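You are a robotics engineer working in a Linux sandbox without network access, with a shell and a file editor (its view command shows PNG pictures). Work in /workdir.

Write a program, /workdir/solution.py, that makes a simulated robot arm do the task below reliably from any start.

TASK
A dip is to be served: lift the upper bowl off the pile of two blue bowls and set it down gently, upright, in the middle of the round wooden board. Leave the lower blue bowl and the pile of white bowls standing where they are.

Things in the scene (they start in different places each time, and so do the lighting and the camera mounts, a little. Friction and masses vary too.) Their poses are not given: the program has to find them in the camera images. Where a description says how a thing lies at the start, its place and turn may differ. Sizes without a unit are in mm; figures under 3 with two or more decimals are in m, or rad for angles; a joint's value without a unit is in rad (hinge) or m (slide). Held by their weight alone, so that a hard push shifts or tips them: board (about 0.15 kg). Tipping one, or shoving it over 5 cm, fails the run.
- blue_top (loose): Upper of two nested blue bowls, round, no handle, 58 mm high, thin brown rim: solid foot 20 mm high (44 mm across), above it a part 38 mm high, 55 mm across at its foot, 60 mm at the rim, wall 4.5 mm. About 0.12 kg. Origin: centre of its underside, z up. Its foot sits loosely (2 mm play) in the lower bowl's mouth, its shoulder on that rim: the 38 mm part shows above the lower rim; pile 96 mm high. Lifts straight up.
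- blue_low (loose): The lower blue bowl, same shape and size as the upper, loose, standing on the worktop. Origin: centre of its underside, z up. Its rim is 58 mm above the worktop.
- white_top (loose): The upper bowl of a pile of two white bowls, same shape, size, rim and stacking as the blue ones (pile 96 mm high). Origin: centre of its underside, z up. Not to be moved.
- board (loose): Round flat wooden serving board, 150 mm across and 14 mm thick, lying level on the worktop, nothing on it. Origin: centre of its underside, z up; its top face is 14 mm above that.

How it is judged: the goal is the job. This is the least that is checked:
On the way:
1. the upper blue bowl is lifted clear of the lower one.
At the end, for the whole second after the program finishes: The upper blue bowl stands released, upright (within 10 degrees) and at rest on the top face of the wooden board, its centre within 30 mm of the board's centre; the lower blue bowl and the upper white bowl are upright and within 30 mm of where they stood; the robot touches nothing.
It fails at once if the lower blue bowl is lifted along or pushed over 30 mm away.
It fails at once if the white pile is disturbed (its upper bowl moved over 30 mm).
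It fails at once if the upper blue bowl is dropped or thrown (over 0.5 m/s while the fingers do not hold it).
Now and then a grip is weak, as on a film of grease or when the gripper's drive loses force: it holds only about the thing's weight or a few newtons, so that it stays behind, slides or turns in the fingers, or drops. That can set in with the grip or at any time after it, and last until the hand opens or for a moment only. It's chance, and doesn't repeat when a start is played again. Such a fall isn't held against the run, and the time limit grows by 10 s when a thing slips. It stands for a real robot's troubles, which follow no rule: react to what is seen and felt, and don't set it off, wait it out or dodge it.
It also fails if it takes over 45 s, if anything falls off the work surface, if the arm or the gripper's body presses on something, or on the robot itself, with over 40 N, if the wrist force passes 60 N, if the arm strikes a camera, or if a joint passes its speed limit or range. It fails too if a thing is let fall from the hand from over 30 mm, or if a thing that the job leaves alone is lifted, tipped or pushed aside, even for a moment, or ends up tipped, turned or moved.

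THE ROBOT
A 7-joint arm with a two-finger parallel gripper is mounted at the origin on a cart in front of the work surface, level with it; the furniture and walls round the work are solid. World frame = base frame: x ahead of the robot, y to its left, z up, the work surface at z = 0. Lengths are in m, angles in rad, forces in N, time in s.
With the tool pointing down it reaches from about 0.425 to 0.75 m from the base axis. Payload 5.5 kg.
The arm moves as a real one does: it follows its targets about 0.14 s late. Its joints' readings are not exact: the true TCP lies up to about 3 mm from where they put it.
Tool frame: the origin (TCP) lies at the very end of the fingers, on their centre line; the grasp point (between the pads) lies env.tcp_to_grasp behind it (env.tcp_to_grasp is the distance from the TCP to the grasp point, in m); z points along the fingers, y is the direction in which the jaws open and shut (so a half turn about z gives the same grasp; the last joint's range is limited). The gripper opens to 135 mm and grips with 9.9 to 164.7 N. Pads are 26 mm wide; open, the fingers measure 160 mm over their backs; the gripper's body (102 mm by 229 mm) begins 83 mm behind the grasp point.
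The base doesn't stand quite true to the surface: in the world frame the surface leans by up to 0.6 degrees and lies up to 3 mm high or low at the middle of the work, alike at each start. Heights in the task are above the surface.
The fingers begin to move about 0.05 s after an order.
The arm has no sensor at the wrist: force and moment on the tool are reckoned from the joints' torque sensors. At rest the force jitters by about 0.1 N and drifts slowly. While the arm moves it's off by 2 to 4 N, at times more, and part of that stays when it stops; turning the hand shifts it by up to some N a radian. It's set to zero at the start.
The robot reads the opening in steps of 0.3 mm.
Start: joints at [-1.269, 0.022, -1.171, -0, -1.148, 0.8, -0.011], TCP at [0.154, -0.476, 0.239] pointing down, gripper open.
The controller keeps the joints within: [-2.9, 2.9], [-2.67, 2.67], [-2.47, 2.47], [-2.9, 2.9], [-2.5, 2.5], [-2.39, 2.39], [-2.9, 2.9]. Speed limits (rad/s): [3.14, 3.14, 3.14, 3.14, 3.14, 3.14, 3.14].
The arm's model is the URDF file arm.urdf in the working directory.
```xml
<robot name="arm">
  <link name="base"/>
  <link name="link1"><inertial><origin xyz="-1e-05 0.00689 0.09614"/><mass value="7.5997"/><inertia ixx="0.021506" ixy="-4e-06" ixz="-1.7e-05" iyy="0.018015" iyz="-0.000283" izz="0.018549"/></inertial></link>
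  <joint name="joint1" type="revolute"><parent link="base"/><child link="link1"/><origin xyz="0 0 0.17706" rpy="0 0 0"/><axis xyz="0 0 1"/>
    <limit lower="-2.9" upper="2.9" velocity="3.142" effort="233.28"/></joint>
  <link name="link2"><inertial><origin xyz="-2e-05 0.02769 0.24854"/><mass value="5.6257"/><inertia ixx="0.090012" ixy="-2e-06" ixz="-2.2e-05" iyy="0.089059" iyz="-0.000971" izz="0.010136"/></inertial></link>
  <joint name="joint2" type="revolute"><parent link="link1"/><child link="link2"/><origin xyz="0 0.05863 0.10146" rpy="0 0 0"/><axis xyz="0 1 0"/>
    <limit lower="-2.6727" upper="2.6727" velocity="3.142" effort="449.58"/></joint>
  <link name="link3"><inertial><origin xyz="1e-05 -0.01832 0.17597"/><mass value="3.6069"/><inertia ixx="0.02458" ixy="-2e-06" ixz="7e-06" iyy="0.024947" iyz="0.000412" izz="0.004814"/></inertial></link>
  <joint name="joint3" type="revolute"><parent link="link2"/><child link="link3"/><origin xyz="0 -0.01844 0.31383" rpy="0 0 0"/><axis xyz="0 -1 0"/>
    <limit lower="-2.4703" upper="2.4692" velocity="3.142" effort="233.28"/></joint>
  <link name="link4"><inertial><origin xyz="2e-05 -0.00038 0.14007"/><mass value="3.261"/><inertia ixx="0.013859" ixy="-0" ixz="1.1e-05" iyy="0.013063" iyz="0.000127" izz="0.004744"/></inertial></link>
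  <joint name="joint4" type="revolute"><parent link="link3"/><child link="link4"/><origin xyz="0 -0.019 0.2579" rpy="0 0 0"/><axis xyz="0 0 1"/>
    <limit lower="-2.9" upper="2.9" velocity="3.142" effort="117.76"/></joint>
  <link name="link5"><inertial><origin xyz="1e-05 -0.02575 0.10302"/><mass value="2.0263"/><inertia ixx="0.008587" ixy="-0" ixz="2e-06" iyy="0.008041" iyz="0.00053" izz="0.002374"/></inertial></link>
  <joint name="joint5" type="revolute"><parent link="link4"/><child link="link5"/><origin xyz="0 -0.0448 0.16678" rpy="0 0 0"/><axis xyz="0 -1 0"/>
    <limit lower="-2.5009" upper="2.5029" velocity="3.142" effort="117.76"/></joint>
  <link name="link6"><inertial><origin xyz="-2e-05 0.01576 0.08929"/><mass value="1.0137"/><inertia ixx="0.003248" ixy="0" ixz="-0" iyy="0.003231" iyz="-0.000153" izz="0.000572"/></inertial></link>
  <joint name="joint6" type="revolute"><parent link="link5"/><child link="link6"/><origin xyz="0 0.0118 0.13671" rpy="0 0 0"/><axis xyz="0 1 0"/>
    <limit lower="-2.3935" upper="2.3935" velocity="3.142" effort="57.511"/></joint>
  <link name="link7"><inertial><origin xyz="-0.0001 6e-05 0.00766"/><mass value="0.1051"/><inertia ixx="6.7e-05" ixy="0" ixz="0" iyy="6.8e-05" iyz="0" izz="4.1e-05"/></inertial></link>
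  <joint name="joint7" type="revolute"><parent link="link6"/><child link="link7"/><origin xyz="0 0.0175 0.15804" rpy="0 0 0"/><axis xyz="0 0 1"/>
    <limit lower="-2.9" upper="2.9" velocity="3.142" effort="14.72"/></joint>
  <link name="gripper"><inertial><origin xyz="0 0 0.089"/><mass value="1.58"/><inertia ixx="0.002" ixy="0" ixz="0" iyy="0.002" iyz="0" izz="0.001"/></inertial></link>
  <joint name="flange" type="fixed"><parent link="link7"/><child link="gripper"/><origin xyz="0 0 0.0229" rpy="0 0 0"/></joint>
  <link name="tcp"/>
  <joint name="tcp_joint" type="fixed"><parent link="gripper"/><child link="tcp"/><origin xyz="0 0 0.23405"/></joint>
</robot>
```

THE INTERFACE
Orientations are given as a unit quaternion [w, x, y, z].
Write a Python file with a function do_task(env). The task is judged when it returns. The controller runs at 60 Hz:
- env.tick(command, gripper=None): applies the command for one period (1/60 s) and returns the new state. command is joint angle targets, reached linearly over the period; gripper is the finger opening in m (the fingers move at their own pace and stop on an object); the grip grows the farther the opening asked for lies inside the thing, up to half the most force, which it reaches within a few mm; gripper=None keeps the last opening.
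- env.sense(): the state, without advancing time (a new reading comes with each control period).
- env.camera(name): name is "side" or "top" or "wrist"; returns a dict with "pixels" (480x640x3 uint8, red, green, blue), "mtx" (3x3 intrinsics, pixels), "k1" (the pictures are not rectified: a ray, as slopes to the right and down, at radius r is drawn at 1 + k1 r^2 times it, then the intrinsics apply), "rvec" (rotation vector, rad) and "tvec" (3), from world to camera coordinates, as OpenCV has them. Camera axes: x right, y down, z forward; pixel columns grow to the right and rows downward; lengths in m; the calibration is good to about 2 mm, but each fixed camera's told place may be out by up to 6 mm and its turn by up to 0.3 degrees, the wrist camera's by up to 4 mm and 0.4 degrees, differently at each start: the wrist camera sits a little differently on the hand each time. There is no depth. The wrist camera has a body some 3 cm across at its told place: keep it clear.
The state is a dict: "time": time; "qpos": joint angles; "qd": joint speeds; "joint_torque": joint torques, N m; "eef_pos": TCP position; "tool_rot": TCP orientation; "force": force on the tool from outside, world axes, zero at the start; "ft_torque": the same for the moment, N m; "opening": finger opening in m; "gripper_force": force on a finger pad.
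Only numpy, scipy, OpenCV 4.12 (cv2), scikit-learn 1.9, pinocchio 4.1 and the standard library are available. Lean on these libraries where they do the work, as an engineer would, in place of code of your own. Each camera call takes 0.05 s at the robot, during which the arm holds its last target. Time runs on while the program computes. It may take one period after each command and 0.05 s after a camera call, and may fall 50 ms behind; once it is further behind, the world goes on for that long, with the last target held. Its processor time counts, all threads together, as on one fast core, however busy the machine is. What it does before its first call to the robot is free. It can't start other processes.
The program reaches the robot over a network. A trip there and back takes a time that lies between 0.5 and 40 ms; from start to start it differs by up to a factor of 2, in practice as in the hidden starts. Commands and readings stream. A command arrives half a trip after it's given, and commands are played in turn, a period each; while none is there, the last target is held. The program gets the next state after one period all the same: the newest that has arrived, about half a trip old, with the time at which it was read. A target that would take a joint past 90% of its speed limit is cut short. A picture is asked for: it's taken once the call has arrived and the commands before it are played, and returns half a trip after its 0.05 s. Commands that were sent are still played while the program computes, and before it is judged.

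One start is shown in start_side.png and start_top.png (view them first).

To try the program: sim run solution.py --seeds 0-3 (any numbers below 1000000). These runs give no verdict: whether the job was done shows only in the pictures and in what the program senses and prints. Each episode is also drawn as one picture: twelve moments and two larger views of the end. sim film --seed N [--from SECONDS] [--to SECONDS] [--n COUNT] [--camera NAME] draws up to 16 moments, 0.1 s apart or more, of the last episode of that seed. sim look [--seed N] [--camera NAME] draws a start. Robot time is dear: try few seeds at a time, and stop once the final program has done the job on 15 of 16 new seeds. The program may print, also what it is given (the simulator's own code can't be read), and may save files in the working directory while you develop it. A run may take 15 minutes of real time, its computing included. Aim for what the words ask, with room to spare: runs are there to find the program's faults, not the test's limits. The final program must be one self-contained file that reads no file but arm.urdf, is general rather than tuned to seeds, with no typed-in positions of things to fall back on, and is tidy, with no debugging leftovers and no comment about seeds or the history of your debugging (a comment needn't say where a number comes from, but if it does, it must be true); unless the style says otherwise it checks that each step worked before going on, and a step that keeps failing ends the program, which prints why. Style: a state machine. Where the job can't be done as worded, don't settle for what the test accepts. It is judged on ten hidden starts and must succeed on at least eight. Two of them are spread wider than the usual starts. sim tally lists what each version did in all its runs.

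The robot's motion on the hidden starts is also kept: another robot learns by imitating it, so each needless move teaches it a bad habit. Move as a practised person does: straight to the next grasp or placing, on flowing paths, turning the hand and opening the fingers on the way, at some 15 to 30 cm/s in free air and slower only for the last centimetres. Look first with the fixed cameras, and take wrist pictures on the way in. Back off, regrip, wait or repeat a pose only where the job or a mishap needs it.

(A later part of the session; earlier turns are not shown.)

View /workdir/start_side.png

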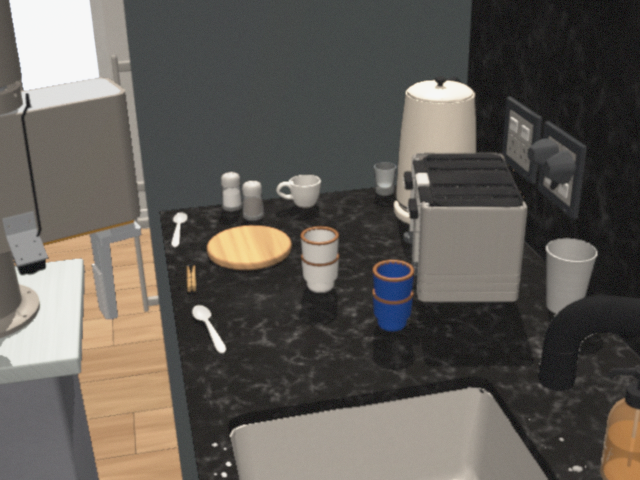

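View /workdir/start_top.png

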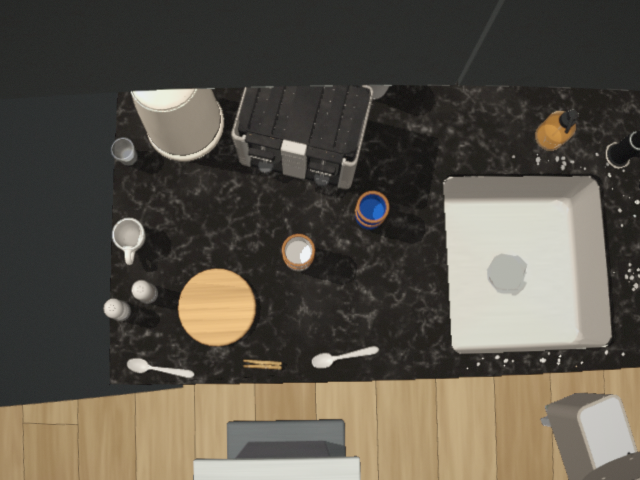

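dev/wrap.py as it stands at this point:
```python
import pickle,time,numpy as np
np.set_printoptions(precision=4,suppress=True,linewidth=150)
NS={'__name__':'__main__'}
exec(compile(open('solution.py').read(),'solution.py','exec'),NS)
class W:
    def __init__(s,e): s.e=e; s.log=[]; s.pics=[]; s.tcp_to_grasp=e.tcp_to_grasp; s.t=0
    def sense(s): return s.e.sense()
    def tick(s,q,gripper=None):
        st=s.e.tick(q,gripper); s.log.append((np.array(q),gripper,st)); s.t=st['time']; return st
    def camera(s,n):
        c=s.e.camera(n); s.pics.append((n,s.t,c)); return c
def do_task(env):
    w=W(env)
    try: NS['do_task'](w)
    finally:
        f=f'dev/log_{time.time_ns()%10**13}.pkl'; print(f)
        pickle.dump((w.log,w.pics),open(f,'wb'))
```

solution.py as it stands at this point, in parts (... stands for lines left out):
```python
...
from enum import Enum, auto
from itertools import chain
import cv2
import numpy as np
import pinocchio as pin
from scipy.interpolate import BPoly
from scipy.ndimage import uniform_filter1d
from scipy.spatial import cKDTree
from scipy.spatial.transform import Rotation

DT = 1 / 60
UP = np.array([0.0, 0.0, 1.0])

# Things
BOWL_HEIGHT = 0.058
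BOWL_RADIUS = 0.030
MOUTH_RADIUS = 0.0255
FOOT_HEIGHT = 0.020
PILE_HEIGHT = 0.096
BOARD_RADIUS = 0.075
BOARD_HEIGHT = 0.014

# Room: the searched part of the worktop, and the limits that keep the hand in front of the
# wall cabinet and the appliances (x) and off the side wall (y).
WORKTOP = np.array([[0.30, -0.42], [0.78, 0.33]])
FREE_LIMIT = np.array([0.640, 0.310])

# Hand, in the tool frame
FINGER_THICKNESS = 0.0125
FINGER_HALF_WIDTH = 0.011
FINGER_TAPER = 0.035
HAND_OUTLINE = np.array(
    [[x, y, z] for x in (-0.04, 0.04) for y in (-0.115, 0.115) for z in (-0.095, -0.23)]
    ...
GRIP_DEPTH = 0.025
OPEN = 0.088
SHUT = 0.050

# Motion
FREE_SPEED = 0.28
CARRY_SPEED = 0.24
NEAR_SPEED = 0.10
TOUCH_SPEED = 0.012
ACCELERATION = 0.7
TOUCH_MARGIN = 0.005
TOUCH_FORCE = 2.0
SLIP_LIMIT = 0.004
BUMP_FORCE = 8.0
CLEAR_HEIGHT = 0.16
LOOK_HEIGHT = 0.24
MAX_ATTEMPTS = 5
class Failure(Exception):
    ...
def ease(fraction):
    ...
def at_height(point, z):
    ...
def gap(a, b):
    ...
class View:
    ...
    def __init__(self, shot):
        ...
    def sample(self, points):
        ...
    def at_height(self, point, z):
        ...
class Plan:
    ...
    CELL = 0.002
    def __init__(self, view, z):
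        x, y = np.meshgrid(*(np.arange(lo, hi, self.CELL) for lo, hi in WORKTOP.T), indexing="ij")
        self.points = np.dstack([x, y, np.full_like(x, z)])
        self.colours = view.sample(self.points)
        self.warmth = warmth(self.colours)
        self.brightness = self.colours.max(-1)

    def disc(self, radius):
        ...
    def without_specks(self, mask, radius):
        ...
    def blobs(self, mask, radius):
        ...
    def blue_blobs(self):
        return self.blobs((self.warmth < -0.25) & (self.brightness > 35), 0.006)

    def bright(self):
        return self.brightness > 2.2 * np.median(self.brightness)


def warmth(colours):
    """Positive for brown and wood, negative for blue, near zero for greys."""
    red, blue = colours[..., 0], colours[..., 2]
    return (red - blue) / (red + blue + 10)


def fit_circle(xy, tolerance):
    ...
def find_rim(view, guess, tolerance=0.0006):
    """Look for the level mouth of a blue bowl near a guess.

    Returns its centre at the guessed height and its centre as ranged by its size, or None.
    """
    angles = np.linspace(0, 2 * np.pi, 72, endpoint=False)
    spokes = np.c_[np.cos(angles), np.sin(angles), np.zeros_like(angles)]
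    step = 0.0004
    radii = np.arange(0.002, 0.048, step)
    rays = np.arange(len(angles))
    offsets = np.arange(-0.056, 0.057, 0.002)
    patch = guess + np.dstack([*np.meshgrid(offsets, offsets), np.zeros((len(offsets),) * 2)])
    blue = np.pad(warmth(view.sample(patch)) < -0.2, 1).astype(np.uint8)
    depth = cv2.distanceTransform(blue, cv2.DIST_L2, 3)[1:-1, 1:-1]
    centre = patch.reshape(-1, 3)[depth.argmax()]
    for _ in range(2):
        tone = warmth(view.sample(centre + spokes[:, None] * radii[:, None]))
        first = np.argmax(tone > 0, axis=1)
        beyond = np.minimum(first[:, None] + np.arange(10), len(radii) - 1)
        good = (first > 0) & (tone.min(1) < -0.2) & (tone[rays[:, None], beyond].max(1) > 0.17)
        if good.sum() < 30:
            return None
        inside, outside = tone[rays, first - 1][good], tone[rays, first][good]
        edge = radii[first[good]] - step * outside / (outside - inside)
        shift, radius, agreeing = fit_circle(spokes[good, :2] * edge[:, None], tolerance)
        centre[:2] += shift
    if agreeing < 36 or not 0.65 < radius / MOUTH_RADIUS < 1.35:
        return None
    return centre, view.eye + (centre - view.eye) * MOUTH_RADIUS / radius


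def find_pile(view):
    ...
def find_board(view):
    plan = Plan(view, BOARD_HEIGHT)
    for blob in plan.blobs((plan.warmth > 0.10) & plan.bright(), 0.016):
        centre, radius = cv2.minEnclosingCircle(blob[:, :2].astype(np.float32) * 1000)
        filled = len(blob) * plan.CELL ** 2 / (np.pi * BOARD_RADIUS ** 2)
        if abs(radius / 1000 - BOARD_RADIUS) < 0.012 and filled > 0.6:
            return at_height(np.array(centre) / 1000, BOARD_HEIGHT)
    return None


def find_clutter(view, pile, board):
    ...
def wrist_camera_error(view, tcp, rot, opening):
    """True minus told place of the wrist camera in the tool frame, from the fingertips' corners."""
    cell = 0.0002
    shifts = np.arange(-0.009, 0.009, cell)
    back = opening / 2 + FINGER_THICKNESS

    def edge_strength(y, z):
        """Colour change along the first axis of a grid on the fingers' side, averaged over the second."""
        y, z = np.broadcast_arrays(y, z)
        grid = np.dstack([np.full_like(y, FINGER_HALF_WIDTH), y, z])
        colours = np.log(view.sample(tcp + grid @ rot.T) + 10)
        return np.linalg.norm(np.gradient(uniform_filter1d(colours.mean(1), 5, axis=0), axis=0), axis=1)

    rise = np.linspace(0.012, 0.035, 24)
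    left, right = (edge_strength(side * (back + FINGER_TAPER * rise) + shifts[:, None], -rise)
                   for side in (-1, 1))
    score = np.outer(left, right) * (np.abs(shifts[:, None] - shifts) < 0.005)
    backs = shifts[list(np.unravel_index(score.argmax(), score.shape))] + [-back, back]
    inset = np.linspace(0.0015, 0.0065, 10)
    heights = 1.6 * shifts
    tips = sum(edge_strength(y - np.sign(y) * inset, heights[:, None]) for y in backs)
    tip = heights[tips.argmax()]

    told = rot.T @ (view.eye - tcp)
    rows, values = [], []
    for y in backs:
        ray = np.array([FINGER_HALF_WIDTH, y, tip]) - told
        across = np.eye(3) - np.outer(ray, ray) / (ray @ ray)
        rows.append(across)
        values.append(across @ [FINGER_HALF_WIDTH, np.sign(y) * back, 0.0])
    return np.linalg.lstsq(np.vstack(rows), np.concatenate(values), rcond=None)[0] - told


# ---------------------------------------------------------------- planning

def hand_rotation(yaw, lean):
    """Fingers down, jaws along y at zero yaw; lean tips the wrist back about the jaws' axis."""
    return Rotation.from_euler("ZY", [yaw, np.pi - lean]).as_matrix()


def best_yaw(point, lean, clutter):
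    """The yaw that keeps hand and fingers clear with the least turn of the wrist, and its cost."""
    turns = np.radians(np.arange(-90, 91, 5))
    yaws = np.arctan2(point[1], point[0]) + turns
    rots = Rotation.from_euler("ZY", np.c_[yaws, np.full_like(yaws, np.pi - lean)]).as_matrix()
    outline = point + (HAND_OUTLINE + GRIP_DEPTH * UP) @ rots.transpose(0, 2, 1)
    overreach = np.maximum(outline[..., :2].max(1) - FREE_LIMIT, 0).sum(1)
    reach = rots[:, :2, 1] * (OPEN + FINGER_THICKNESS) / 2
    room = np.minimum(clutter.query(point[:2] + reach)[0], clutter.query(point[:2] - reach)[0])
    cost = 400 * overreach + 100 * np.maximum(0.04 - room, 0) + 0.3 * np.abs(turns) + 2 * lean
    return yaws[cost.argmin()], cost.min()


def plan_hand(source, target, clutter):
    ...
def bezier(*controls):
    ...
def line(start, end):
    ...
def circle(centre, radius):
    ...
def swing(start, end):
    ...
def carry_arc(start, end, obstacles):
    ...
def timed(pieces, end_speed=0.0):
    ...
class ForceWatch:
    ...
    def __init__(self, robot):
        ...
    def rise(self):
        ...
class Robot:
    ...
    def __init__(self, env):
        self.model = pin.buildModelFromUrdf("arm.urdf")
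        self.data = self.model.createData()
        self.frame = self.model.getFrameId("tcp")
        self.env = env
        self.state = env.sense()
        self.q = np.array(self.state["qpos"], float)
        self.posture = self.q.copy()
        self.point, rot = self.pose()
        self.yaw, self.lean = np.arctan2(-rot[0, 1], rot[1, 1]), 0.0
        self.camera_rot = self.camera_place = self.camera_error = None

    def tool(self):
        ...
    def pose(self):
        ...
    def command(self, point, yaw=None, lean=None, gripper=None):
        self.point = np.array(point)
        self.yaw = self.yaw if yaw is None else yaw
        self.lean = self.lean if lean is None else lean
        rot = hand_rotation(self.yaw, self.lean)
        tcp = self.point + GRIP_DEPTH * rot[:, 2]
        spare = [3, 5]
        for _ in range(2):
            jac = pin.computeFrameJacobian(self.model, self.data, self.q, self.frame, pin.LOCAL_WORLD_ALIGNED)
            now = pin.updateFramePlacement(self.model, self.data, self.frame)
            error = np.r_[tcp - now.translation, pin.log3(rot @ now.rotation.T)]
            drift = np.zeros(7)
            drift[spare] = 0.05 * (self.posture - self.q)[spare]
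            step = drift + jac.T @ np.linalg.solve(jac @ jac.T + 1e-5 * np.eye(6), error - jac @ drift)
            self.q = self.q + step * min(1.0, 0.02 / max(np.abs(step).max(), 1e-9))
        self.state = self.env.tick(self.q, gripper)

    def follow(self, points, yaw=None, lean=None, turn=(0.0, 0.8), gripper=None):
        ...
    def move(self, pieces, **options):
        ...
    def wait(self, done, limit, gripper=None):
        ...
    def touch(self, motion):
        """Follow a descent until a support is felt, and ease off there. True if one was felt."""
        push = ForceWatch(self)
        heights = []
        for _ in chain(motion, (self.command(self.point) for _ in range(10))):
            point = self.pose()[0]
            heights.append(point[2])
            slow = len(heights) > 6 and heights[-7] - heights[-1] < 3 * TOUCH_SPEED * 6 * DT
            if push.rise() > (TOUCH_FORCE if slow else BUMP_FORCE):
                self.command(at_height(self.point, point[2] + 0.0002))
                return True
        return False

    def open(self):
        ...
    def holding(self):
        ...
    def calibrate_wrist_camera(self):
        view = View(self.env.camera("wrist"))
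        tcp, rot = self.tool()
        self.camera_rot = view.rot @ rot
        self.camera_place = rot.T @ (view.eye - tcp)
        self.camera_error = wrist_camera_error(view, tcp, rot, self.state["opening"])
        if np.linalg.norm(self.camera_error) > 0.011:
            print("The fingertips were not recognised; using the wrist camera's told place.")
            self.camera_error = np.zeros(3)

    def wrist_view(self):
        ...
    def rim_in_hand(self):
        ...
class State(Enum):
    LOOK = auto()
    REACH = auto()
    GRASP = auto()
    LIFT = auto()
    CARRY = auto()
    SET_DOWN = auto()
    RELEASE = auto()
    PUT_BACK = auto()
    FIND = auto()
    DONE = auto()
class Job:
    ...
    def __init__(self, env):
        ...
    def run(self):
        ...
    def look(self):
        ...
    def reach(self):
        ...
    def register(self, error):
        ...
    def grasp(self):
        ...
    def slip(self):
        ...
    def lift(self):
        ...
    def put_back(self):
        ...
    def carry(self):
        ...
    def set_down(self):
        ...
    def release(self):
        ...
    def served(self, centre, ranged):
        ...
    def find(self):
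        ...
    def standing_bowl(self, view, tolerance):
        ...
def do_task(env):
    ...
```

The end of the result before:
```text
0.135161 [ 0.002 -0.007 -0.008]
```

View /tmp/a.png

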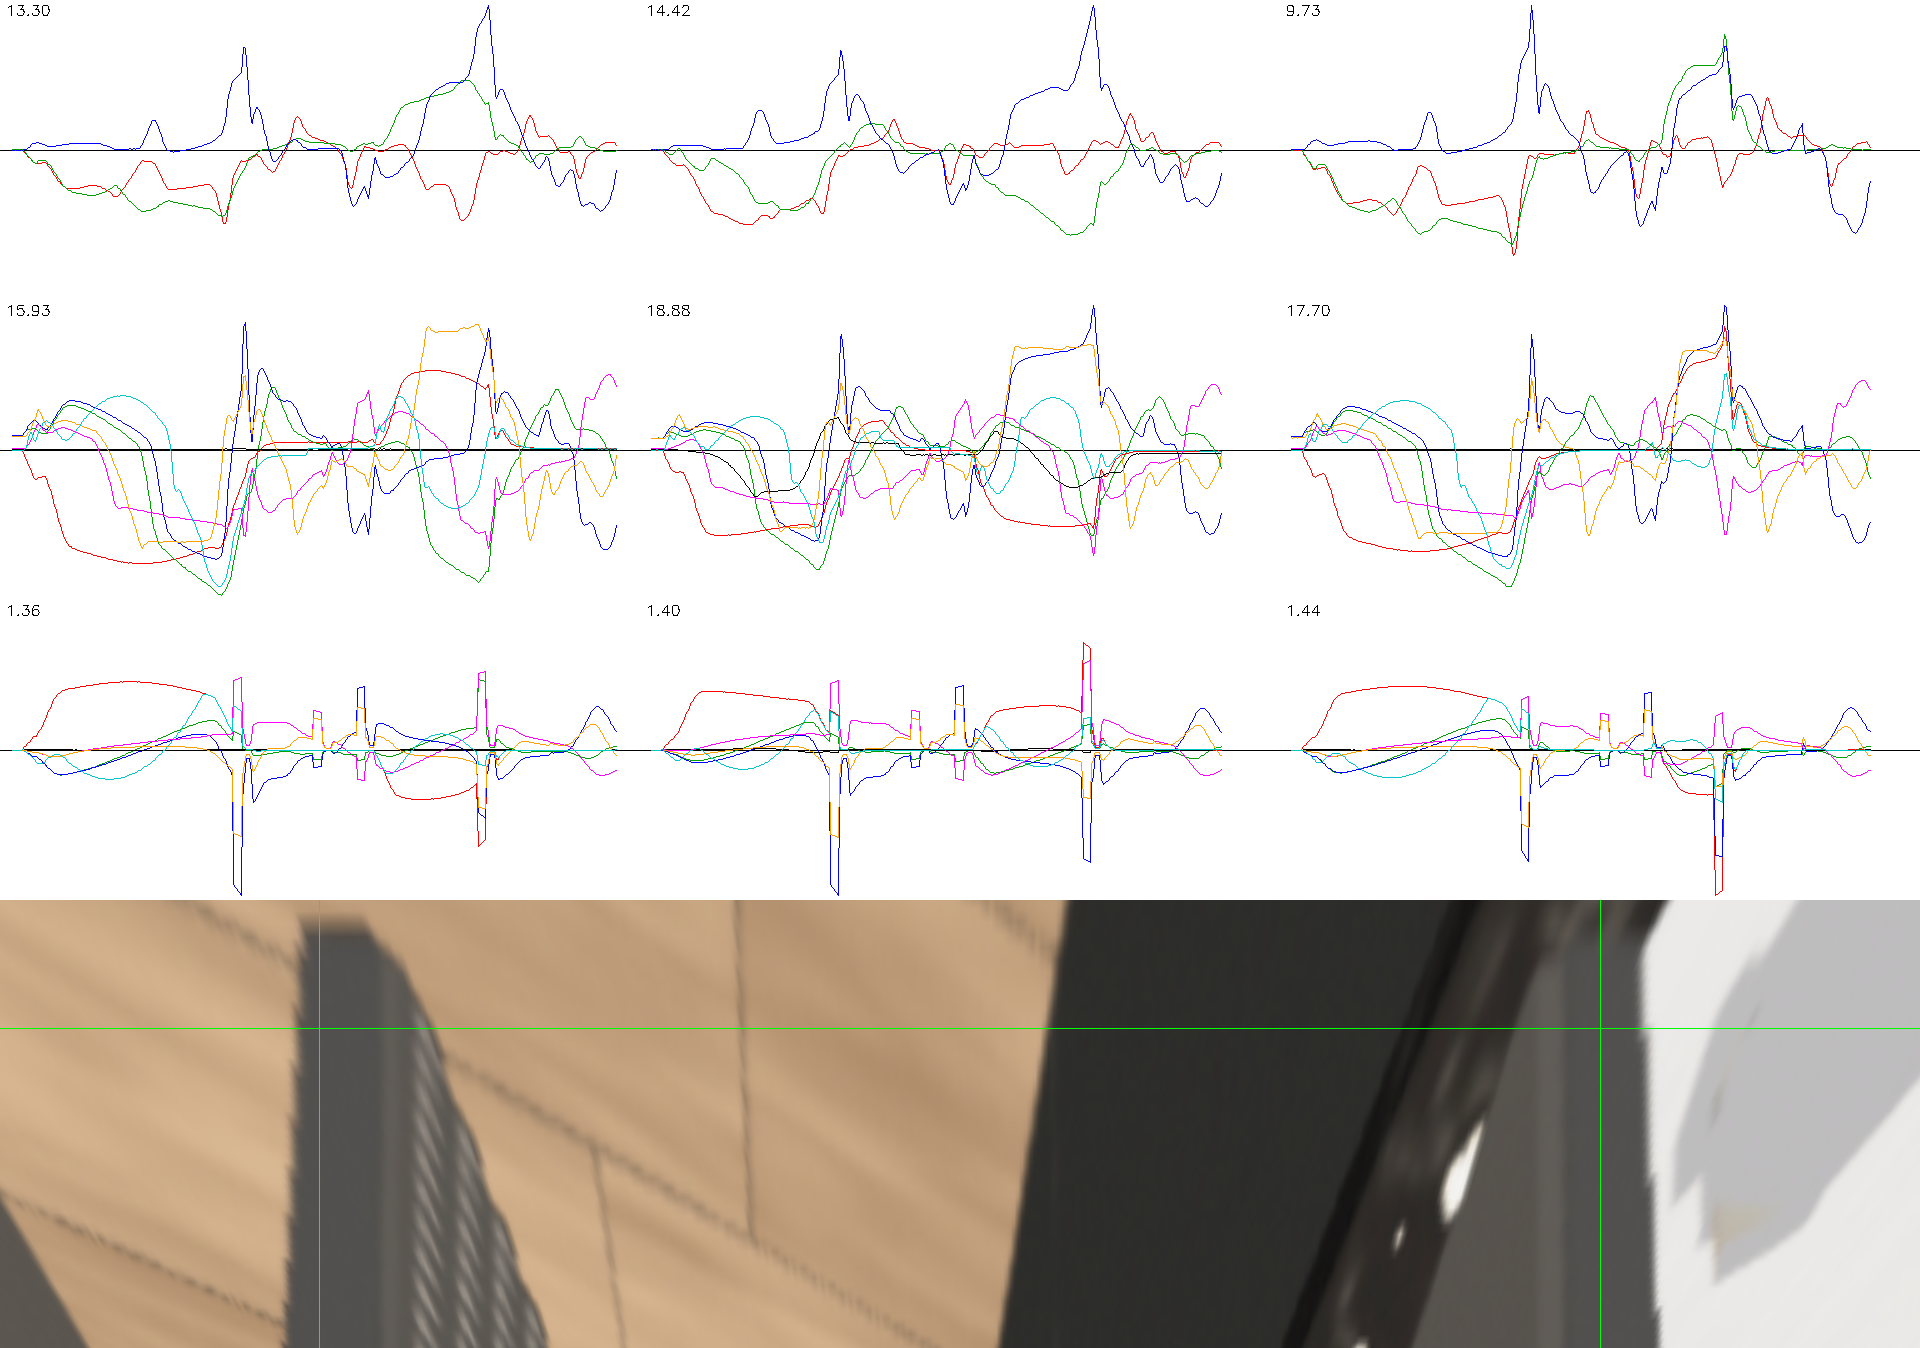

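```bash
cd /workdir; python - <<'E'
import sys,glob,pickle,numpy as np,cv2
sys.path[:0]=['dev','.']
import solution as S
from scipy.spatial.transform import Rotation as Ro
np.set_printoptions(precision=4,suppress=True,linewidth=150)
ims=[]
for f in sorted(glob.glob('dev/log_*')):
    log,pics=pickle.load(open(f,'rb'))
    s=log[0][2]; v=S.View(pics[1][2]); R=Ro.from_quat(s['tool_rot'],scalar_first=True).as_matrix()
    print(f,R.T@(v.eye-s['eef_pos']),Ro.from_matrix(v.rot@R).as_rotvec(),v.mtx[0],v.k1,S.wrist_camera_error(v,s['eef_pos'],R,s['opening']))
    ims.append(v.pixels[240:400,:,::-1])
cv2.imwrite('/tmp/a.png',np.hstack([np.vstack(ims[:5]),np.vstack(ims[5:10])]))
E
```

View /tmp/a.png

```text
dev/log_8065149672958.pkl [ 0.0896  0.0066 -0.1945] [ 0.2272  0.2272 -1.5585] [386.9637   0.     318.6962] -0.027641896866576726 [0.001  0.0017 0.0005]
dev/log_8067520330671.pkl [ 0.0896  0.0066 -0.1945] [ 0.2273  0.2273 -1.5585] [386.9637   0.     318.6962] -0.027641896866576726 [ 0.0016 -0.0019 -0.0014]
dev/log_8230784773465.pkl [ 0.0897  0.0066 -0.1945] [ 0.2272  0.2273 -1.5585] [386.9637   0.     318.6962] -0.027641896866576726 [ 0.0015 -0.0069 -0.0083]
dev/log_8230862547497.pkl [ 0.0896  0.0066 -0.1945] [ 0.2272  0.2272 -1.5585] [386.9637   0.     318.6962] -0.027641896866576726 [-0.001  -0.0009  0.0008]
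dev/log_8236182766707.pkl [ 0.0896  0.0066 -0.1945] [ 0.2272  0.2272 -1.5585] [386.9637   0.     318.6962] -0.027641896866576726 [-0.0016 -0.0012 -0.0032]
dev/log_8240383188604.pkl [ 0.0897  0.0066 -0.1945] [ 0.2272  0.2273 -1.5585] [386.9637   0.     318.6962] -0.027641896866576726 [ 0.0024 -0.0012 -0.002 ]
dev/log_8273004322917.pkl [ 0.0896  0.0066 -0.1945] [ 0.2272  0.2272 -1.5585] [386.9637   0.     318.6962] -0.027641896866576726 [-0.0002 -0.      0.0005]
dev/log_8283020493594.pkl [ 0.0896  0.0066 -0.1945] [ 0.2273  0.2273 -1.5585] [386.9637   0.     318.6962] -0.027641896866576726 [-0.0005 -0.0021  0.0009]
dev/log_8288452040612.pkl [ 0.0896  0.0066 -0.1945] [ 0.2272  0.2273 -1.5585] [386.9637   0.     318.6962] -0.027641896866576726 [ 0.0004  0.0008 -0.    ]
dev/log_8306258085708.pkl [ 0.0896  0.0066 -0.1945] [ 0.2273  0.2273 -1.5585] [386.9637   0.     318.6962] -0.027641896866576726 [-0.0011 -0.0026 -0.0002]
```

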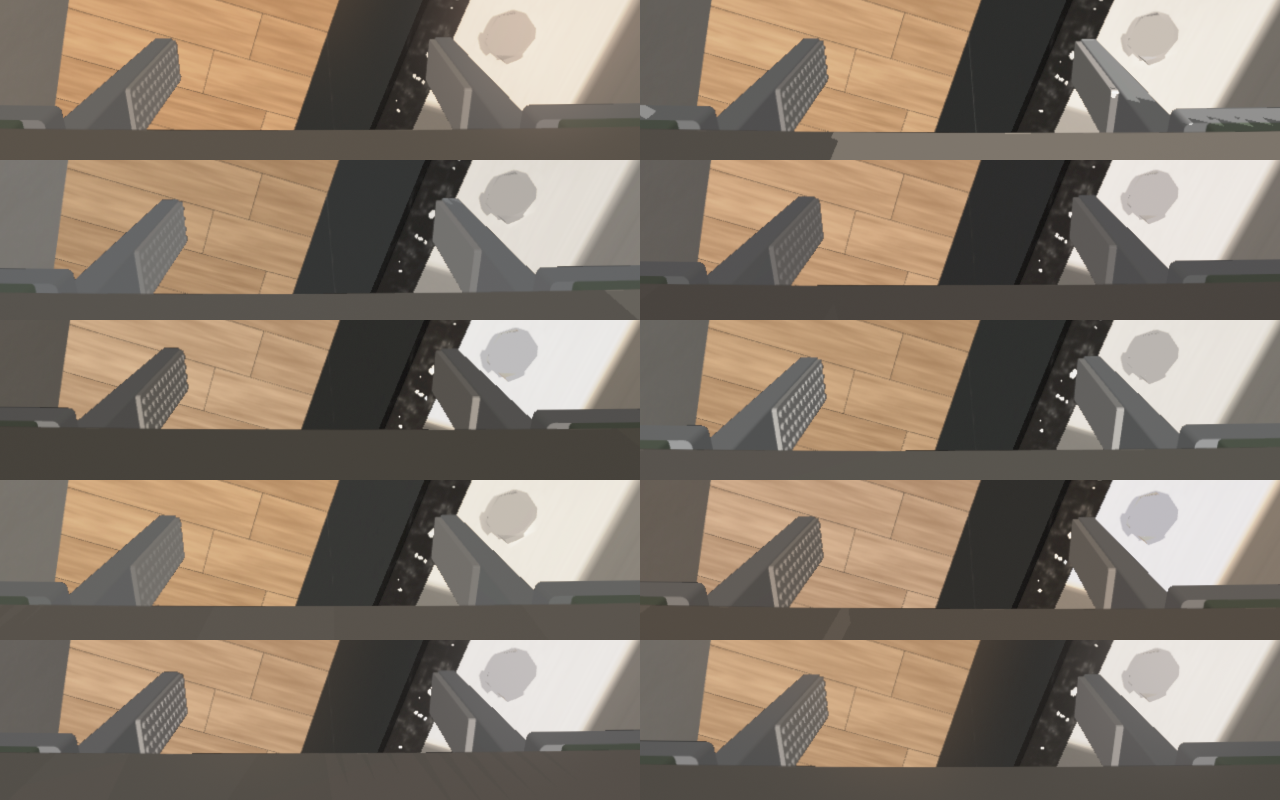

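```bash
cd /workdir; python - <<'E'
s=open('solution.py').read()
def rep(a,b,n=1):
    global s
    assert s.count(a)>=1,a
    s=s.replace(a,b)
rep('MOUTH_RADIUS = 0.0255','MOUTH_RADIUS = 0.025')
rep('''    """Positive for brown and wood, negative for blue, near zero for greys."""
    red, blue = colours[..., 0], colours[..., 2]
    return (red - blue) / (red + blue + 10)
''','''    """From -1 for blue to +1 for brown and wood; little changed by shade or glare."""
    red, green, blue = np.moveaxis(colours, -1, 0)
    chroma = np.maximum(np.maximum(red, green), blue) - np.minimum(np.minimum(red, green), blue)
    return ((red + green) / 2 - blue) / (chroma + 20)
''')
rep('''        self.warmth = warmth(self.colours)
        self.brightness = self.colours.max(-1)
''','''        self.red, self.green, self.blue = np.moveaxis(self.colours, -1, 0)
''')
rep("(self.warmth < -0.25) & (self.brightness > 35), 0.006)","warmth(self.colours) < BLUE, 0.006)")
rep("return self.brightness > 2.2 * np.median(self.brightness)","return self.green > 2.2 * np.median(self.green[::4, ::4])")
rep("(plan.warmth > 0.10) & plan.bright()","(plan.red > 1.2 * plan.blue) & plan.bright()")
rep("warmth(view.sample(patch)) < -0.2","warmth(view.sample(patch)) < BLUE")
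rep("(tone.min(1) < -0.2) & (tone[rays[:, None], beyond].max(1) > 0.17)","(tone.min(1) < BLUE) & (tone[rays[:, None], beyond].max(1) > BROWN)")
rep("BOARD_HEIGHT = 0.014\n","BOARD_HEIGHT = 0.014\nBLUE, BROWN = -0.4, 0.33\n")
rep("np.arange(-0.009, 0.009, cell)","np.arange(-0.011, 0.011, cell)")
rep("np.linspace(0.012, 0.035, 24)","np.linspace(0.018, 0.04, 24)")
rep(" < 0.005)\n    backs"," < 0.014)\n    backs")
rep("heights = 1.6 * shifts","heights = 2 * shifts")
rep("np.linalg.norm(self.camera_error) > 0.011","np.linalg.norm(self.camera_error) > 0.009")
# twist relative to azimuth
rep('''def hand_rotation(yaw, lean):
    """Fingers down, jaws along y at zero yaw; lean tips the wrist back about the jaws' axis."""
    return Rotation.from_euler("ZY", [yaw, np.pi - lean]).as_matrix()
''','''def hand_rotation(point, twist, lean):
    """Fingers down, with the jaws across the line to the base at zero twist.

    Lean tips the wrist back about the jaws' axis.
    """
    angles = np.broadcast_arrays(np.arctan2(point[1], point[0]) + twist, np.pi - lean)
    return Rotation.from_euler("ZY", np.stack(angles, -1)).as_matrix()
''')
rep('''    turns = np.radians(np.arange(-90, 91, 5))
    yaws = np.arctan2(point[1], point[0]) + turns
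    rots = Rotation.from_euler("ZY", np.c_[yaws, np.full_like(yaws, np.pi - lean)]).as_matrix()
''','''    twists = np.radians(np.arange(-90, 91, 5))
    rots = hand_rotation(point, twists, lean)
''')
rep("np.abs(turns)","np.abs(twists)")
rep("The yaw that keeps hand and fingers clear with the least turn of the wrist","The smallest twist that keeps hand and fingers clear")
rep("np.arctan2(-rot[0, 1], rot[1, 1]), 0.0","np.arctan2(-rot[0, 1], rot[1, 1]) - np.arctan2(self.point[1], self.point[0]), 0.0")
rep("hand_rotation(self.yaw, self.lean)","hand_rotation(self.point, self.yaw, self.lean)")
rep("Yaw at","Twist at"); rep("yaw","twist")
rep('''        spare = [3, 5]
''','')
rep('''            drift = np.zeros(7)
            drift[spare] = 0.05 * (self.posture - self.q)[spare]
            step = drift + jac.T @ np.linalg.solve(jac @ jac.T + 1e-5 * np.eye(6), error - jac @ drift)
''','''            jac[:, SPARE_JOINT] = 0
            step = jac.T @ np.linalg.solve(jac @ jac.T + 1e-5 * np.eye(6), error)
''')
rep("        self.posture = self.q.copy()\n","")
rep("# Motion\n","# Motion\nSPARE_JOINT = 5  # index of the redundant wrist joint, which keeps its starting angle\n")
rep("self.command(at_height(self.point, point[2] + 0.0002))","self.command(at_height(self.point, point[2] + 0.001), gripper=OPEN)")
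rep("and ease off there.","then ease off and let go.")
rep("TOUCH_MARGIN = 0.005","TOUCH_MARGIN = 0.006")
open('solution.py','w').write(s)
E
cat > dev/off2.py <<'E'
import sys,glob,pickle,numpy as np,cv2,time
sys.path[:0]=['dev','.']
import solution as S
from scipy.spatial.transform import Rotation as Ro
np.set_printoptions(precision=1,suppress=True,linewidth=200)
for f in sorted(glob.glob('dev/log_*')):
    log,pics=pickle.load(open(f,'rb'))
    s=log[0][2]; v=S.View(pics[1][2]); R=Ro.from_quat(s['tool_rot'],scalar_first=True).as_matrix()
    e=S.wrist_camera_error(v,s['eef_pos'],R,s['opening']); cr=v.rot@R; cp=R.T@(v.eye-s['eef_pos'])
    t=time.process_time(); T=S.View(pics[0][2]); p=S.find_pile(T); b=S.find_board(T); S.find_clutter(T,p,b)
    print(f,e*1e3,p*1e3,b*1e3,round(time.process_time()-t,2))
    o=[]
    for i,(n,t,c) in enumerate(pics[2:7]):
        w=S.View(c); r=w.rot.T@cr; h=w.eye-r@(cp+.025*S.UP); w.eye=w.eye+r@e
        rim=S.find_rim(w,p if i==0 else b+.058*S.UP if i==4 else h)
        o.append(None if rim is None else (rim[1] if i in(0,4) else r.T@(rim[1]-h))*1e3)
    print('    ',*o)
E
python dev/off2.py
```

```text
dev/log_8065149672958.pkl [1.  1.7 0.4] [471.2  32.8  96. ] [575.3 131.   14. ] 0.11
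     [478.5  24.1  96.6] [-1.  -0.2 -2. ] [-0.9 -0.2 -2.2] [-1.  -0.2 -2.1] [585.8 121.9  70.2]
dev/log_8067520330671.pkl [ 1.6 -2.1 -1.1] [ 468.3 -209.8   96. ] [455.2 166.3  14. ] 0.1
     [ 466.8 -213.6   99. ] [ 1.8 -0.2 -1.8] [ 2.8 -0.1 -3. ] [ 2.8 -0.1 -3. ] [454.6 161.6  75.8]
dev/log_8230784773465.pkl [-4.  -1.6 -1.9] [ 437.1 -242.    96. ] [ 539.4 -136.3   14. ] 0.1
     [ 441.1 -246.6   96.3] [-3.   0.2  0.3] [-3.   0.1  0.3] [-3.1  0.1  0.6] [ 543.4 -144.3   71.6]
dev/log_8230862547497.pkl [-1.  -0.9  0.8] [520.1 -55.8  96. ] [489.   79.5  14. ] 0.09
     [523.  -53.8  97.1] [ 0.5 -0.  -1.1] [ 0.6  0.  -1.1] [ 0.5  0.  -1.1] [492.8  81.2  73.6]
dev/log_8236182766707.pkl [-1.6 -1.2 -3. ] [519.1  72.   96. ] [ 549.8 -128.6   14. ] 0.09
     [528.4  70.1  96.3] [ 0.6 -0.3 -2.1] [ 0.7 -0.3 -2.2] [ 0.5 -0.3 -1.8] [ 559.7 -131.4   70.3]
dev/log_8240383188604.pkl [ 2.4 -1.2 -2.3] [517.5 100.5  96. ] [ 520.7 -208.9   14. ] 0.09
     [515.3  98.6  97.1] [ 1.5  0.2 -0.7] [ 1.4  0.2 -0.5] [ 1.1  0.2 -0.1] [ 518.3 -210.6   73.5]
dev/log_8273004322917.pkl [-0.4 -0.   1. ] [ 573.2 -153.    96. ] [516.  174.2  14. ] 0.09
     [ 574.4 -156.8   95.9] [ 0.4 -0.3  0.5] [ 0.4 -0.3  0.5] [ 0.4 -0.2  0.4] [518.2 170.1  72.7]
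dev/log_8283020493594.pkl [-0.6 -2.2  1.4] [ 601.6 -139.4   96. ] [501.3  42.1  14. ] 0.11
     [ 603.7 -141.2   96. ] [-1.7 -0.5  0.9] [ 0.2 -0.3 -2.1] [ 0.1 -0.3 -1.8] [506.4  39.2  72.8]
dev/log_8288452040612.pkl [0.3 0.7 0.5] [533.6 131.4  96. ] [493.  -50.2  14. ] 0.12
     [537.8 133.7  95.3] [ 0.9  0.3 -1. ] [ 0.9  0.3 -0.9] [ 0.8  0.3 -0.9] [496.7 -48.   72.5]
dev/log_8306258085708.pkl [-1.1 -2.6 -0.1] [ 544.  -148.4   96. ] [481.1 162.6  14. ] 0.09
     [ 539.2 -152.8   98.3] [ 0.6 -0.  -0.1] [ 0.5 -0.   0.1] [-0.  -0.1  0.9] [478.2 157.8  68.8]
```

```bash
cd /workdir; cat > dev/mk.sh <<'E'
#!/bin/bash
# mk.sh NAME FIRST_TICK DURATION : wrapper that loosens the fingers so many ticks after the first grip
python - "$@" <<'P'
import sys
n,a,d=sys.argv[1:]
s=open('dev/wrap.py').read()
s=s.replace("        st=s.e.tick(q,gripper)",f"""        s.g=getattr(s,'g',None) if gripper is None else gripper
        s.k=getattr(s,'k',0)+(getattr(s,'k',0)>0 or (s.g or 1)<.055)
        gripper=max(s.g,.0635) if {a}<=s.k<{a}+{d} else s.g
        st=s.e.tick(q,gripper)""")
open(f'dev/{n}.py','w').write(s)
P
E
chmod +x dev/mk.sh; dev/mk.sh d1 85 20; dev/mk.sh d2 25 20;  sim run dev/d1.py --seeds 2,5,7,8;  sim run dev/d2.py --seeds 9
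```

```text
seed 2: ran (14.99 s)
  peaks (forces smoothed over 0.04 s; joint_speed as a share of its limit): {'wrist_N': 13.87, 'joint_speed': 0.24}
  printed:
     0.00 s  LOOK
    DBG [0.5175 0.1005 0.096 ] [ 0.5207 -0.2089  0.014 ] [ 0.0024 -0.0012 -0.0023]
     0.00 s  REACH
    DBG [0. 0. 0.]
    DBG rim (array([0.5156, 0.0987, 0.096 ]), array([0.5152, 0.0986, 0.0972])) [0.5158 0.0916 0.1993]
     3.93 s  GRASP
    DBG seat [ 0.0003  0.0003 -0.0005] 0.060414999999999996 82.14327743276954 [0.     0.0007 0.0002]
     4.28 s  LIFT
    DBG slip [-0.0001 -0.      0.0002]
     4.77 s  CARRY
    The bowl fell out of the fingers.
     5.99 s  FIND
    DBG blob 486 [ 0.4863 -0.0533  0.058 ] (array([ 0.4862, -0.0531,  0.058 ]), array([ 0.4859, -0.0534,  0.0599]))
     7.09 s  REACH
    DBG [30.  0.  0.]
    DBG rim (array([ 0.486 , -0.0526,  0.058 ]), array([ 0.4854, -0.0528,  0.0597])) [ 0.4863 -0.0576  0.1659]
     8.97 s  GRASP
    DBG seat [ 0.0002  0.0003 -0.0002] 0.058448 82.12344310042681 [0.0004 0.     0.001 ]
     9.33 s  LIFT
    DBG slip [-0.0001 -0.      0.0003]
     9.82 s  CARRY
    DBG slip [-0.0001 -0.     -0.    ]
    11.47 s  SET_DOWN
    DBG touch [ 0.0002 -0.0001 -0.0003]
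    12.58 s  RELEASE
    DBG end (array([ 0.52  , -0.2106,  0.072 ]), array([ 0.5196, -0.2104,  0.0732])) [ 0.5188 -0.2107  0.014 ]
    The bowl stands in the middle of the board.
    dev/log_8548641127828.pkl
seed 5: ran (38.31 s)
  peaks (forces smoothed over 0.04 s; joint_speed as a share of its limit): {'wrist_N': 9.67, 'joint_speed': 0.22}
  printed:
     0.00 s  LOOK
    DBG [ 0.4371 -0.242   0.096 ] [ 0.5394 -0.1363  0.014 ] [-0.0039 -0.0017 -0.0021]
     0.00 s  REACH
    DBG [-5.  0.  0.]
    DBG rim (array([ 0.4411, -0.2467,  0.096 ]), array([ 0.4409, -0.2466,  0.0966])) [ 0.4329 -0.247   0.1986]
     2.77 s  GRASP
    DBG seat [0.0004 0.0002 0.0014] 0.060414999999999996 81.9828460736835 [0.0007 0.0003 0.0009]
     3.12 s  LIFT
    DBG slip [-0.0001  0.      0.0001]
     3.60 s  CARRY
    DBG slip [-0.0001  0.      0.0003]
     4.37 s  SET_DOWN
    DBG touch [ 0.      0.     -0.0053]
     5.90 s  RELEASE
    DBG end None [ 0.5435 -0.141   0.014 ]
    The bowl is not seen upright in the middle of the board.
     6.97 s  FIND
    DBG blob 647 [ 0.5615 -0.0973  0.058 ] None
    DBG blob 476 [ 0.4416 -0.2463  0.058 ] (array([ 0.4415, -0.2464,  0.058 ]), array([ 0.4415, -0.2466,  0.0574]))
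    DBG blob 597 [ 0.5562 -0.0964  0.058 ] (array([ 0.5556, -0.0972,  0.058 ]), array([ 0.5314, -0.0925,  0.1871]))
    10.72 s  REACH
    DBG [0. 0. 0.]
    DBG rim None [ 0.5507 -0.1021  0.18  ]
    The wrist camera does not show the bowl where it was expected.
    13.32 s  FIND
    DBG blob 610 [ 0.5611 -0.098   0.058 ] None
    DBG blob 474 [ 0.4418 -0.2463  0.058 ] (array([ 0.4417, -0.2464,  0.058 ]), array([ 0.4416, -0.2471,  0.0565]))
    DBG blob 597 [ 0.5562 -0.0964  0.058 ] (array([ 0.5556, -0.0972,  0.058 ]), array([ 0.5314, -0.0925,  0.1867]))
    17.27 s  REACH
    DBG [0. 0. 0.]
    DBG rim None [ 0.5504 -0.1025  0.1818]
    The wrist camera does not show the bowl where it was expected.
    19.88 s  FIND
    DBG blob 609 [ 0.5611 -0.098   0.058 ] None
    DBG blob 474 [ 0.4418 -0.2463  0.058 ] (array([ 0.4417, -0.2464,  0.058 ]), array([ 0.4416, -0.2471,  0.0564]))
    DBG blob 597 [ 0.5562 -0.0964  0.058 ] (array([ 0.5556, -0.0972,  0.058 ]), array([ 0.5315, -0.0926,  0.1863]))
    23.82 s  REACH
    DBG [0. 0. 0.]
    DBG rim None [ 0.5504 -0.1025  0.1818]
    The wrist camera does not show the bowl where it was expected.
    26.43 s  FIND
    DBG blob 609 [ 0.5611 -0.098   0.058 ] None
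    DBG blob 475 [ 0.4418 -0.2463  0.058 ] (array([ 0.4417, -0.2464,  0.058 ]), array([ 0.4416, -0.2471,  0.0565]))
    DBG blob 597 [ 0.5562 -0.0964  0.058 ] (array([ 0.5556, -0.0972,  0.058 ]), array([ 0.5316, -0.0925,  0.186 ]))
    30.38 s  REACH
    DBG [0. 0. 0.]
    DBG rim None [ 0.5504 -0.1025  0.1818]
    The wrist camera does not show the bowl where it was expected.
    32.98 s  FIND
    DBG blob 609 [ 0.5611 -0.098   0.058 ] None
    DBG blob 474 [ 0.4418 -0.2463  0.058 ] (array([ 0.4417, -0.2464,  0.058 ]), array([ 0.4416, -0.2472,  0.0564]))
    DBG blob 597 [ 0.5562 -0.0964  0.058 ] (array([ 0.5556, -0.0972,  0.058 ]), array([ 0.5315, -0.0925,  0.1863]))
    36.93 s  REACH
    Stopped: the bowl is not on the board after 5 attempts.
    dev/log_8604098064837.pkl
seed 7: ran (11.07 s, 0.06 s of it while the program computed)
  peaks (forces smoothed over 0.04 s; joint_speed as a share of its limit): {'wrist_N': 2.77, 'joint_speed': 0.2}
  printed:
     0.00 s  LOOK
    DBG [ 0.5732 -0.153   0.096 ] [0.516  0.1742 0.014 ] [-0.0004 -0.      0.001 ]
     0.00 s  REACH
    DBG [0. 0. 4.]
    DBG rim (array([ 0.5743, -0.1568,  0.096 ]), array([ 0.5744, -0.1569,  0.0959])) [ 0.5681 -0.1605  0.2036]
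     3.36 s  GRASP
    DBG seat [-0.0002 -0.0002  0.0019] 0.058448 81.85687111923471 [-0.     -0.0002 -0.    ]
     3.73 s  LIFT
    DBG slip [-0.0001 -0.      0.0002]
     4.21 s  CARRY
    The bowl fell out of the fingers.
     5.42 s  FIND
    DBG blob 529 [0.6501 0.0101 0.058 ] None
    DBG blob 467 [ 0.5776 -0.1556  0.058 ] (array([ 0.5778, -0.1558,  0.058 ]), array([ 0.5799, -0.159 ,  0.0529]))
    DBG blob 206 [ 0.5549 -0.1239  0.058 ] (array([ 0.5778, -0.1558,  0.058 ]), array([ 0.5799, -0.159 ,  0.0529]))
    DBG blob 775 [ 0.6568 -0.0038  0.058 ] None
    DBG blob 467 [ 0.573  -0.1529  0.058 ] (array([ 0.5731, -0.153 ,  0.058 ]), array([ 0.5744, -0.1536,  0.0511]))
    Stopped: the upper blue bowl is not seen standing anywhere.
    dev/log_8532212696015.pkl
seed 8: ran (39.36 s)
  peaks (forces smoothed over 0.04 s; joint_speed as a share of its limit): {'wrist_N': 3.59, 'joint_speed': 0.21}
  printed:
     0.00 s  LOOK
    DBG [0.5336 0.1314 0.096 ] [ 0.493  -0.0502  0.014 ] [0.0003 0.0007 0.0005]
     0.00 s  REACH
    DBG [0. 0. 0.]
    DBG rim (array([0.5375, 0.1336, 0.096 ]), array([0.5377, 0.1336, 0.0953])) [0.5319 0.1214 0.2006]
     4.03 s  GRASP
    DBG seat [-0.0002  0.0003  0.0016] 0.059853 82.1240050999873 [0.0002 0.0001 0.0003]
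     4.38 s  LIFT
    DBG slip [-0.     -0.      0.0001]
     4.86 s  CARRY
    DBG slip [ 0.0008 -0.0001  0.0429]
    The bowl has moved 43 mm in the fingers; allowing for it.
     5.78 s  SET_DOWN
    DBG touch [0.001  0.0001 0.0369]
     7.48 s  RELEASE
    DBG end None [ 0.4969 -0.048   0.014 ]
    The bowl is not seen upright in the middle of the board.
     8.40 s  FIND
    DBG blob 551 [ 0.4438 -0.0354  0.058 ] None
    DBG blob 467 [0.5377 0.1331 0.058 ] (array([0.5376, 0.1332, 0.058 ]), array([0.5389, 0.1348, 0.0545]))
    DBG blob 94 [0.5134 0.105  0.058 ] (array([0.5376, 0.1332, 0.058 ]), array([0.5389, 0.1348, 0.0545]))
    DBG blob 557 [ 0.4404 -0.0364  0.058 ] (array([ 0.4417, -0.0365,  0.058 ]), array([ 0.434 , -0.0369,  0.1325]))
    12.30 s  REACH
    DBG [0. 0. 0.]
    DBG rim None [ 0.4385 -0.0423  0.1762]
    The wrist camera does not show the bowl where it was expected.
    14.83 s  FIND
    DBG blob 501 [ 0.4453 -0.0342  0.058 ] None
    DBG blob 463 [0.538  0.1333 0.058 ] (array([0.5381, 0.1335, 0.058 ]), array([0.5407, 0.1356, 0.0533]))
    DBG blob 151 [0.5077 0.1092 0.058 ] (array([0.5381, 0.1335, 0.058 ]), array([0.5407, 0.1356, 0.0532]))
    DBG blob 133 [ 0.415  -0.0458  0.058 ] None
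    DBG blob 557 [ 0.4404 -0.0364  0.058 ] (array([ 0.4417, -0.0365,  0.058 ]), array([ 0.4341, -0.0369,  0.1321]))
    18.72 s  REACH
    DBG [0. 0. 0.]
    DBG rim None [ 0.4385 -0.0424  0.1763]
    The wrist camera does not show the bowl where it was expected.
    21.25 s  FIND
    DBG blob 502 [ 0.4453 -0.0342  0.058 ] None
    DBG blob 463 [0.538  0.1333 0.058 ] (array([0.5381, 0.1335, 0.058 ]), array([0.5406, 0.1356, 0.0533]))
    DBG blob 151 [0.5077 0.1092 0.058 ] (array([0.5381, 0.1335, 0.058 ]), array([0.5406, 0.1356, 0.0533]))
    DBG blob 139 [ 0.4147 -0.0451  0.058 ] None
    DBG blob 557 [ 0.4404 -0.0364  0.058 ] (array([ 0.4417, -0.0365,  0.058 ]), array([ 0.4341, -0.0368,  0.1322]))
    25.14 s  REACH
    DBG [0. 0. 0.]
    DBG rim None [ 0.4385 -0.0423  0.1763]
    The wrist camera does not show the bowl where it was expected.
    27.67 s  FIND
    DBG blob 502 [ 0.4453 -0.0342  0.058 ] None
    DBG blob 465 [0.538  0.1332 0.058 ] (array([0.5381, 0.1335, 0.058 ]), array([0.5407, 0.1356, 0.0532]))
    DBG blob 151 [0.5077 0.1092 0.058 ] (array([0.5381, 0.1335, 0.058 ]), array([0.5407, 0.1356, 0.0532]))
    DBG blob 139 [ 0.4147 -0.0451  0.058 ] None
    DBG blob 557 [ 0.4404 -0.0364  0.058 ] (array([ 0.4417, -0.0365,  0.058 ]), array([ 0.4342, -0.0368,  0.131 ]))
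    31.56 s  REACH
    DBG [0. 0. 0.]
    DBG rim None [ 0.4385 -0.0423  0.1764]
    The wrist camera does not show the bowl where it was expected.
    34.08 s  FIND
    DBG blob 501 [ 0.4453 -0.0342  0.058 ] None
    DBG blob 465 [0.538  0.1332 0.058 ] (array([0.5381, 0.1335, 0.058 ]), array([0.5407, 0.1356, 0.0532]))
    DBG blob 151 [0.5077 0.1092 0.058 ] (array([0.5381, 0.1335, 0.058 ]), array([0.5407, 0.1356, 0.0532]))
    DBG blob 125 [ 0.4145 -0.0448  0.058 ] None
    DBG blob 557 [ 0.4404 -0.0364  0.058 ] (array([ 0.4417, -0.0365,  0.058 ]), array([ 0.4342, -0.0368,  0.1311]))
    37.98 s  REACH
    Stopped: the bowl is not on the board after 5 attempts.
    dev/log_8614793297364.pkl
seed 2 drawn, picture: /workdir/pics/film_19_2.png
seed 5 drawn, picture: /workdir/pics/film_19_5.png
seed 7 drawn, picture: /workdir/pics/film_19_7.png
seed 8 drawn, picture: /workdir/pics/film_19_8.png
4 run
seed 9: ran (13.55 s)
  peaks (forces smoothed over 0.04 s; joint_speed as a share of its limit): {'wrist_N': 14.59, 'joint_speed': 0.23}
  printed:
     0.00 s  LOOK
    DBG [ 0.544  -0.1484  0.096 ] [0.4811 0.1626 0.014 ] [-0.0011 -0.0026 -0.0001]
     0.00 s  REACH
    DBG [-15.   0.   0.]
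    DBG rim (array([ 0.5398, -0.1532,  0.096 ]), array([ 0.5391, -0.1528,  0.0985])) [ 0.5394 -0.1554  0.203 ]
     3.29 s  GRASP
    DBG seat [-0.0006 -0.      0.0002] 0.058729 82.07758846860769 [0.0001 0.     0.0002]
     3.66 s  LIFT
    DBG slip [-0.0007  0.0003  0.0165]
    The bowl slides in the fingers.
     4.14 s  PUT_BACK
     4.80 s  FIND
    DBG blob 615 [ 0.5487 -0.1566  0.058 ] (array([ 0.5487, -0.1565,  0.058 ]), array([ 0.5389, -0.1503,  0.0997]))
     6.14 s  REACH
    DBG [-20.   0.   0.]
    DBG rim (array([ 0.5397, -0.1509,  0.096 ]), array([ 0.5392, -0.1506,  0.0978])) [ 0.5392 -0.153   0.1976]
     7.59 s  GRASP
    DBG seat [-0.0004 -0.     -0.    ] 0.058729 82.13219608669533 [ 0.0001 -0.      0.0002]
     7.95 s  LIFT
    DBG slip [-0.  0.  0.]
     8.43 s  CARRY
    DBG slip [-0.0005 -0.0001  0.0008]
    10.09 s  SET_DOWN
    DBG touch [0.0006 0.0001 0.001 ]
    11.14 s  RELEASE
    DBG end (array([0.4784, 0.1579, 0.072 ]), array([0.4795, 0.1582, 0.0689])) [0.4769 0.1577 0.014 ]
    The bowl stands in the middle of the board.
    dev/log_8669779066518.pkl
seed 9 drawn, picture: /workdir/pics/film_20_9.png
1 run
```

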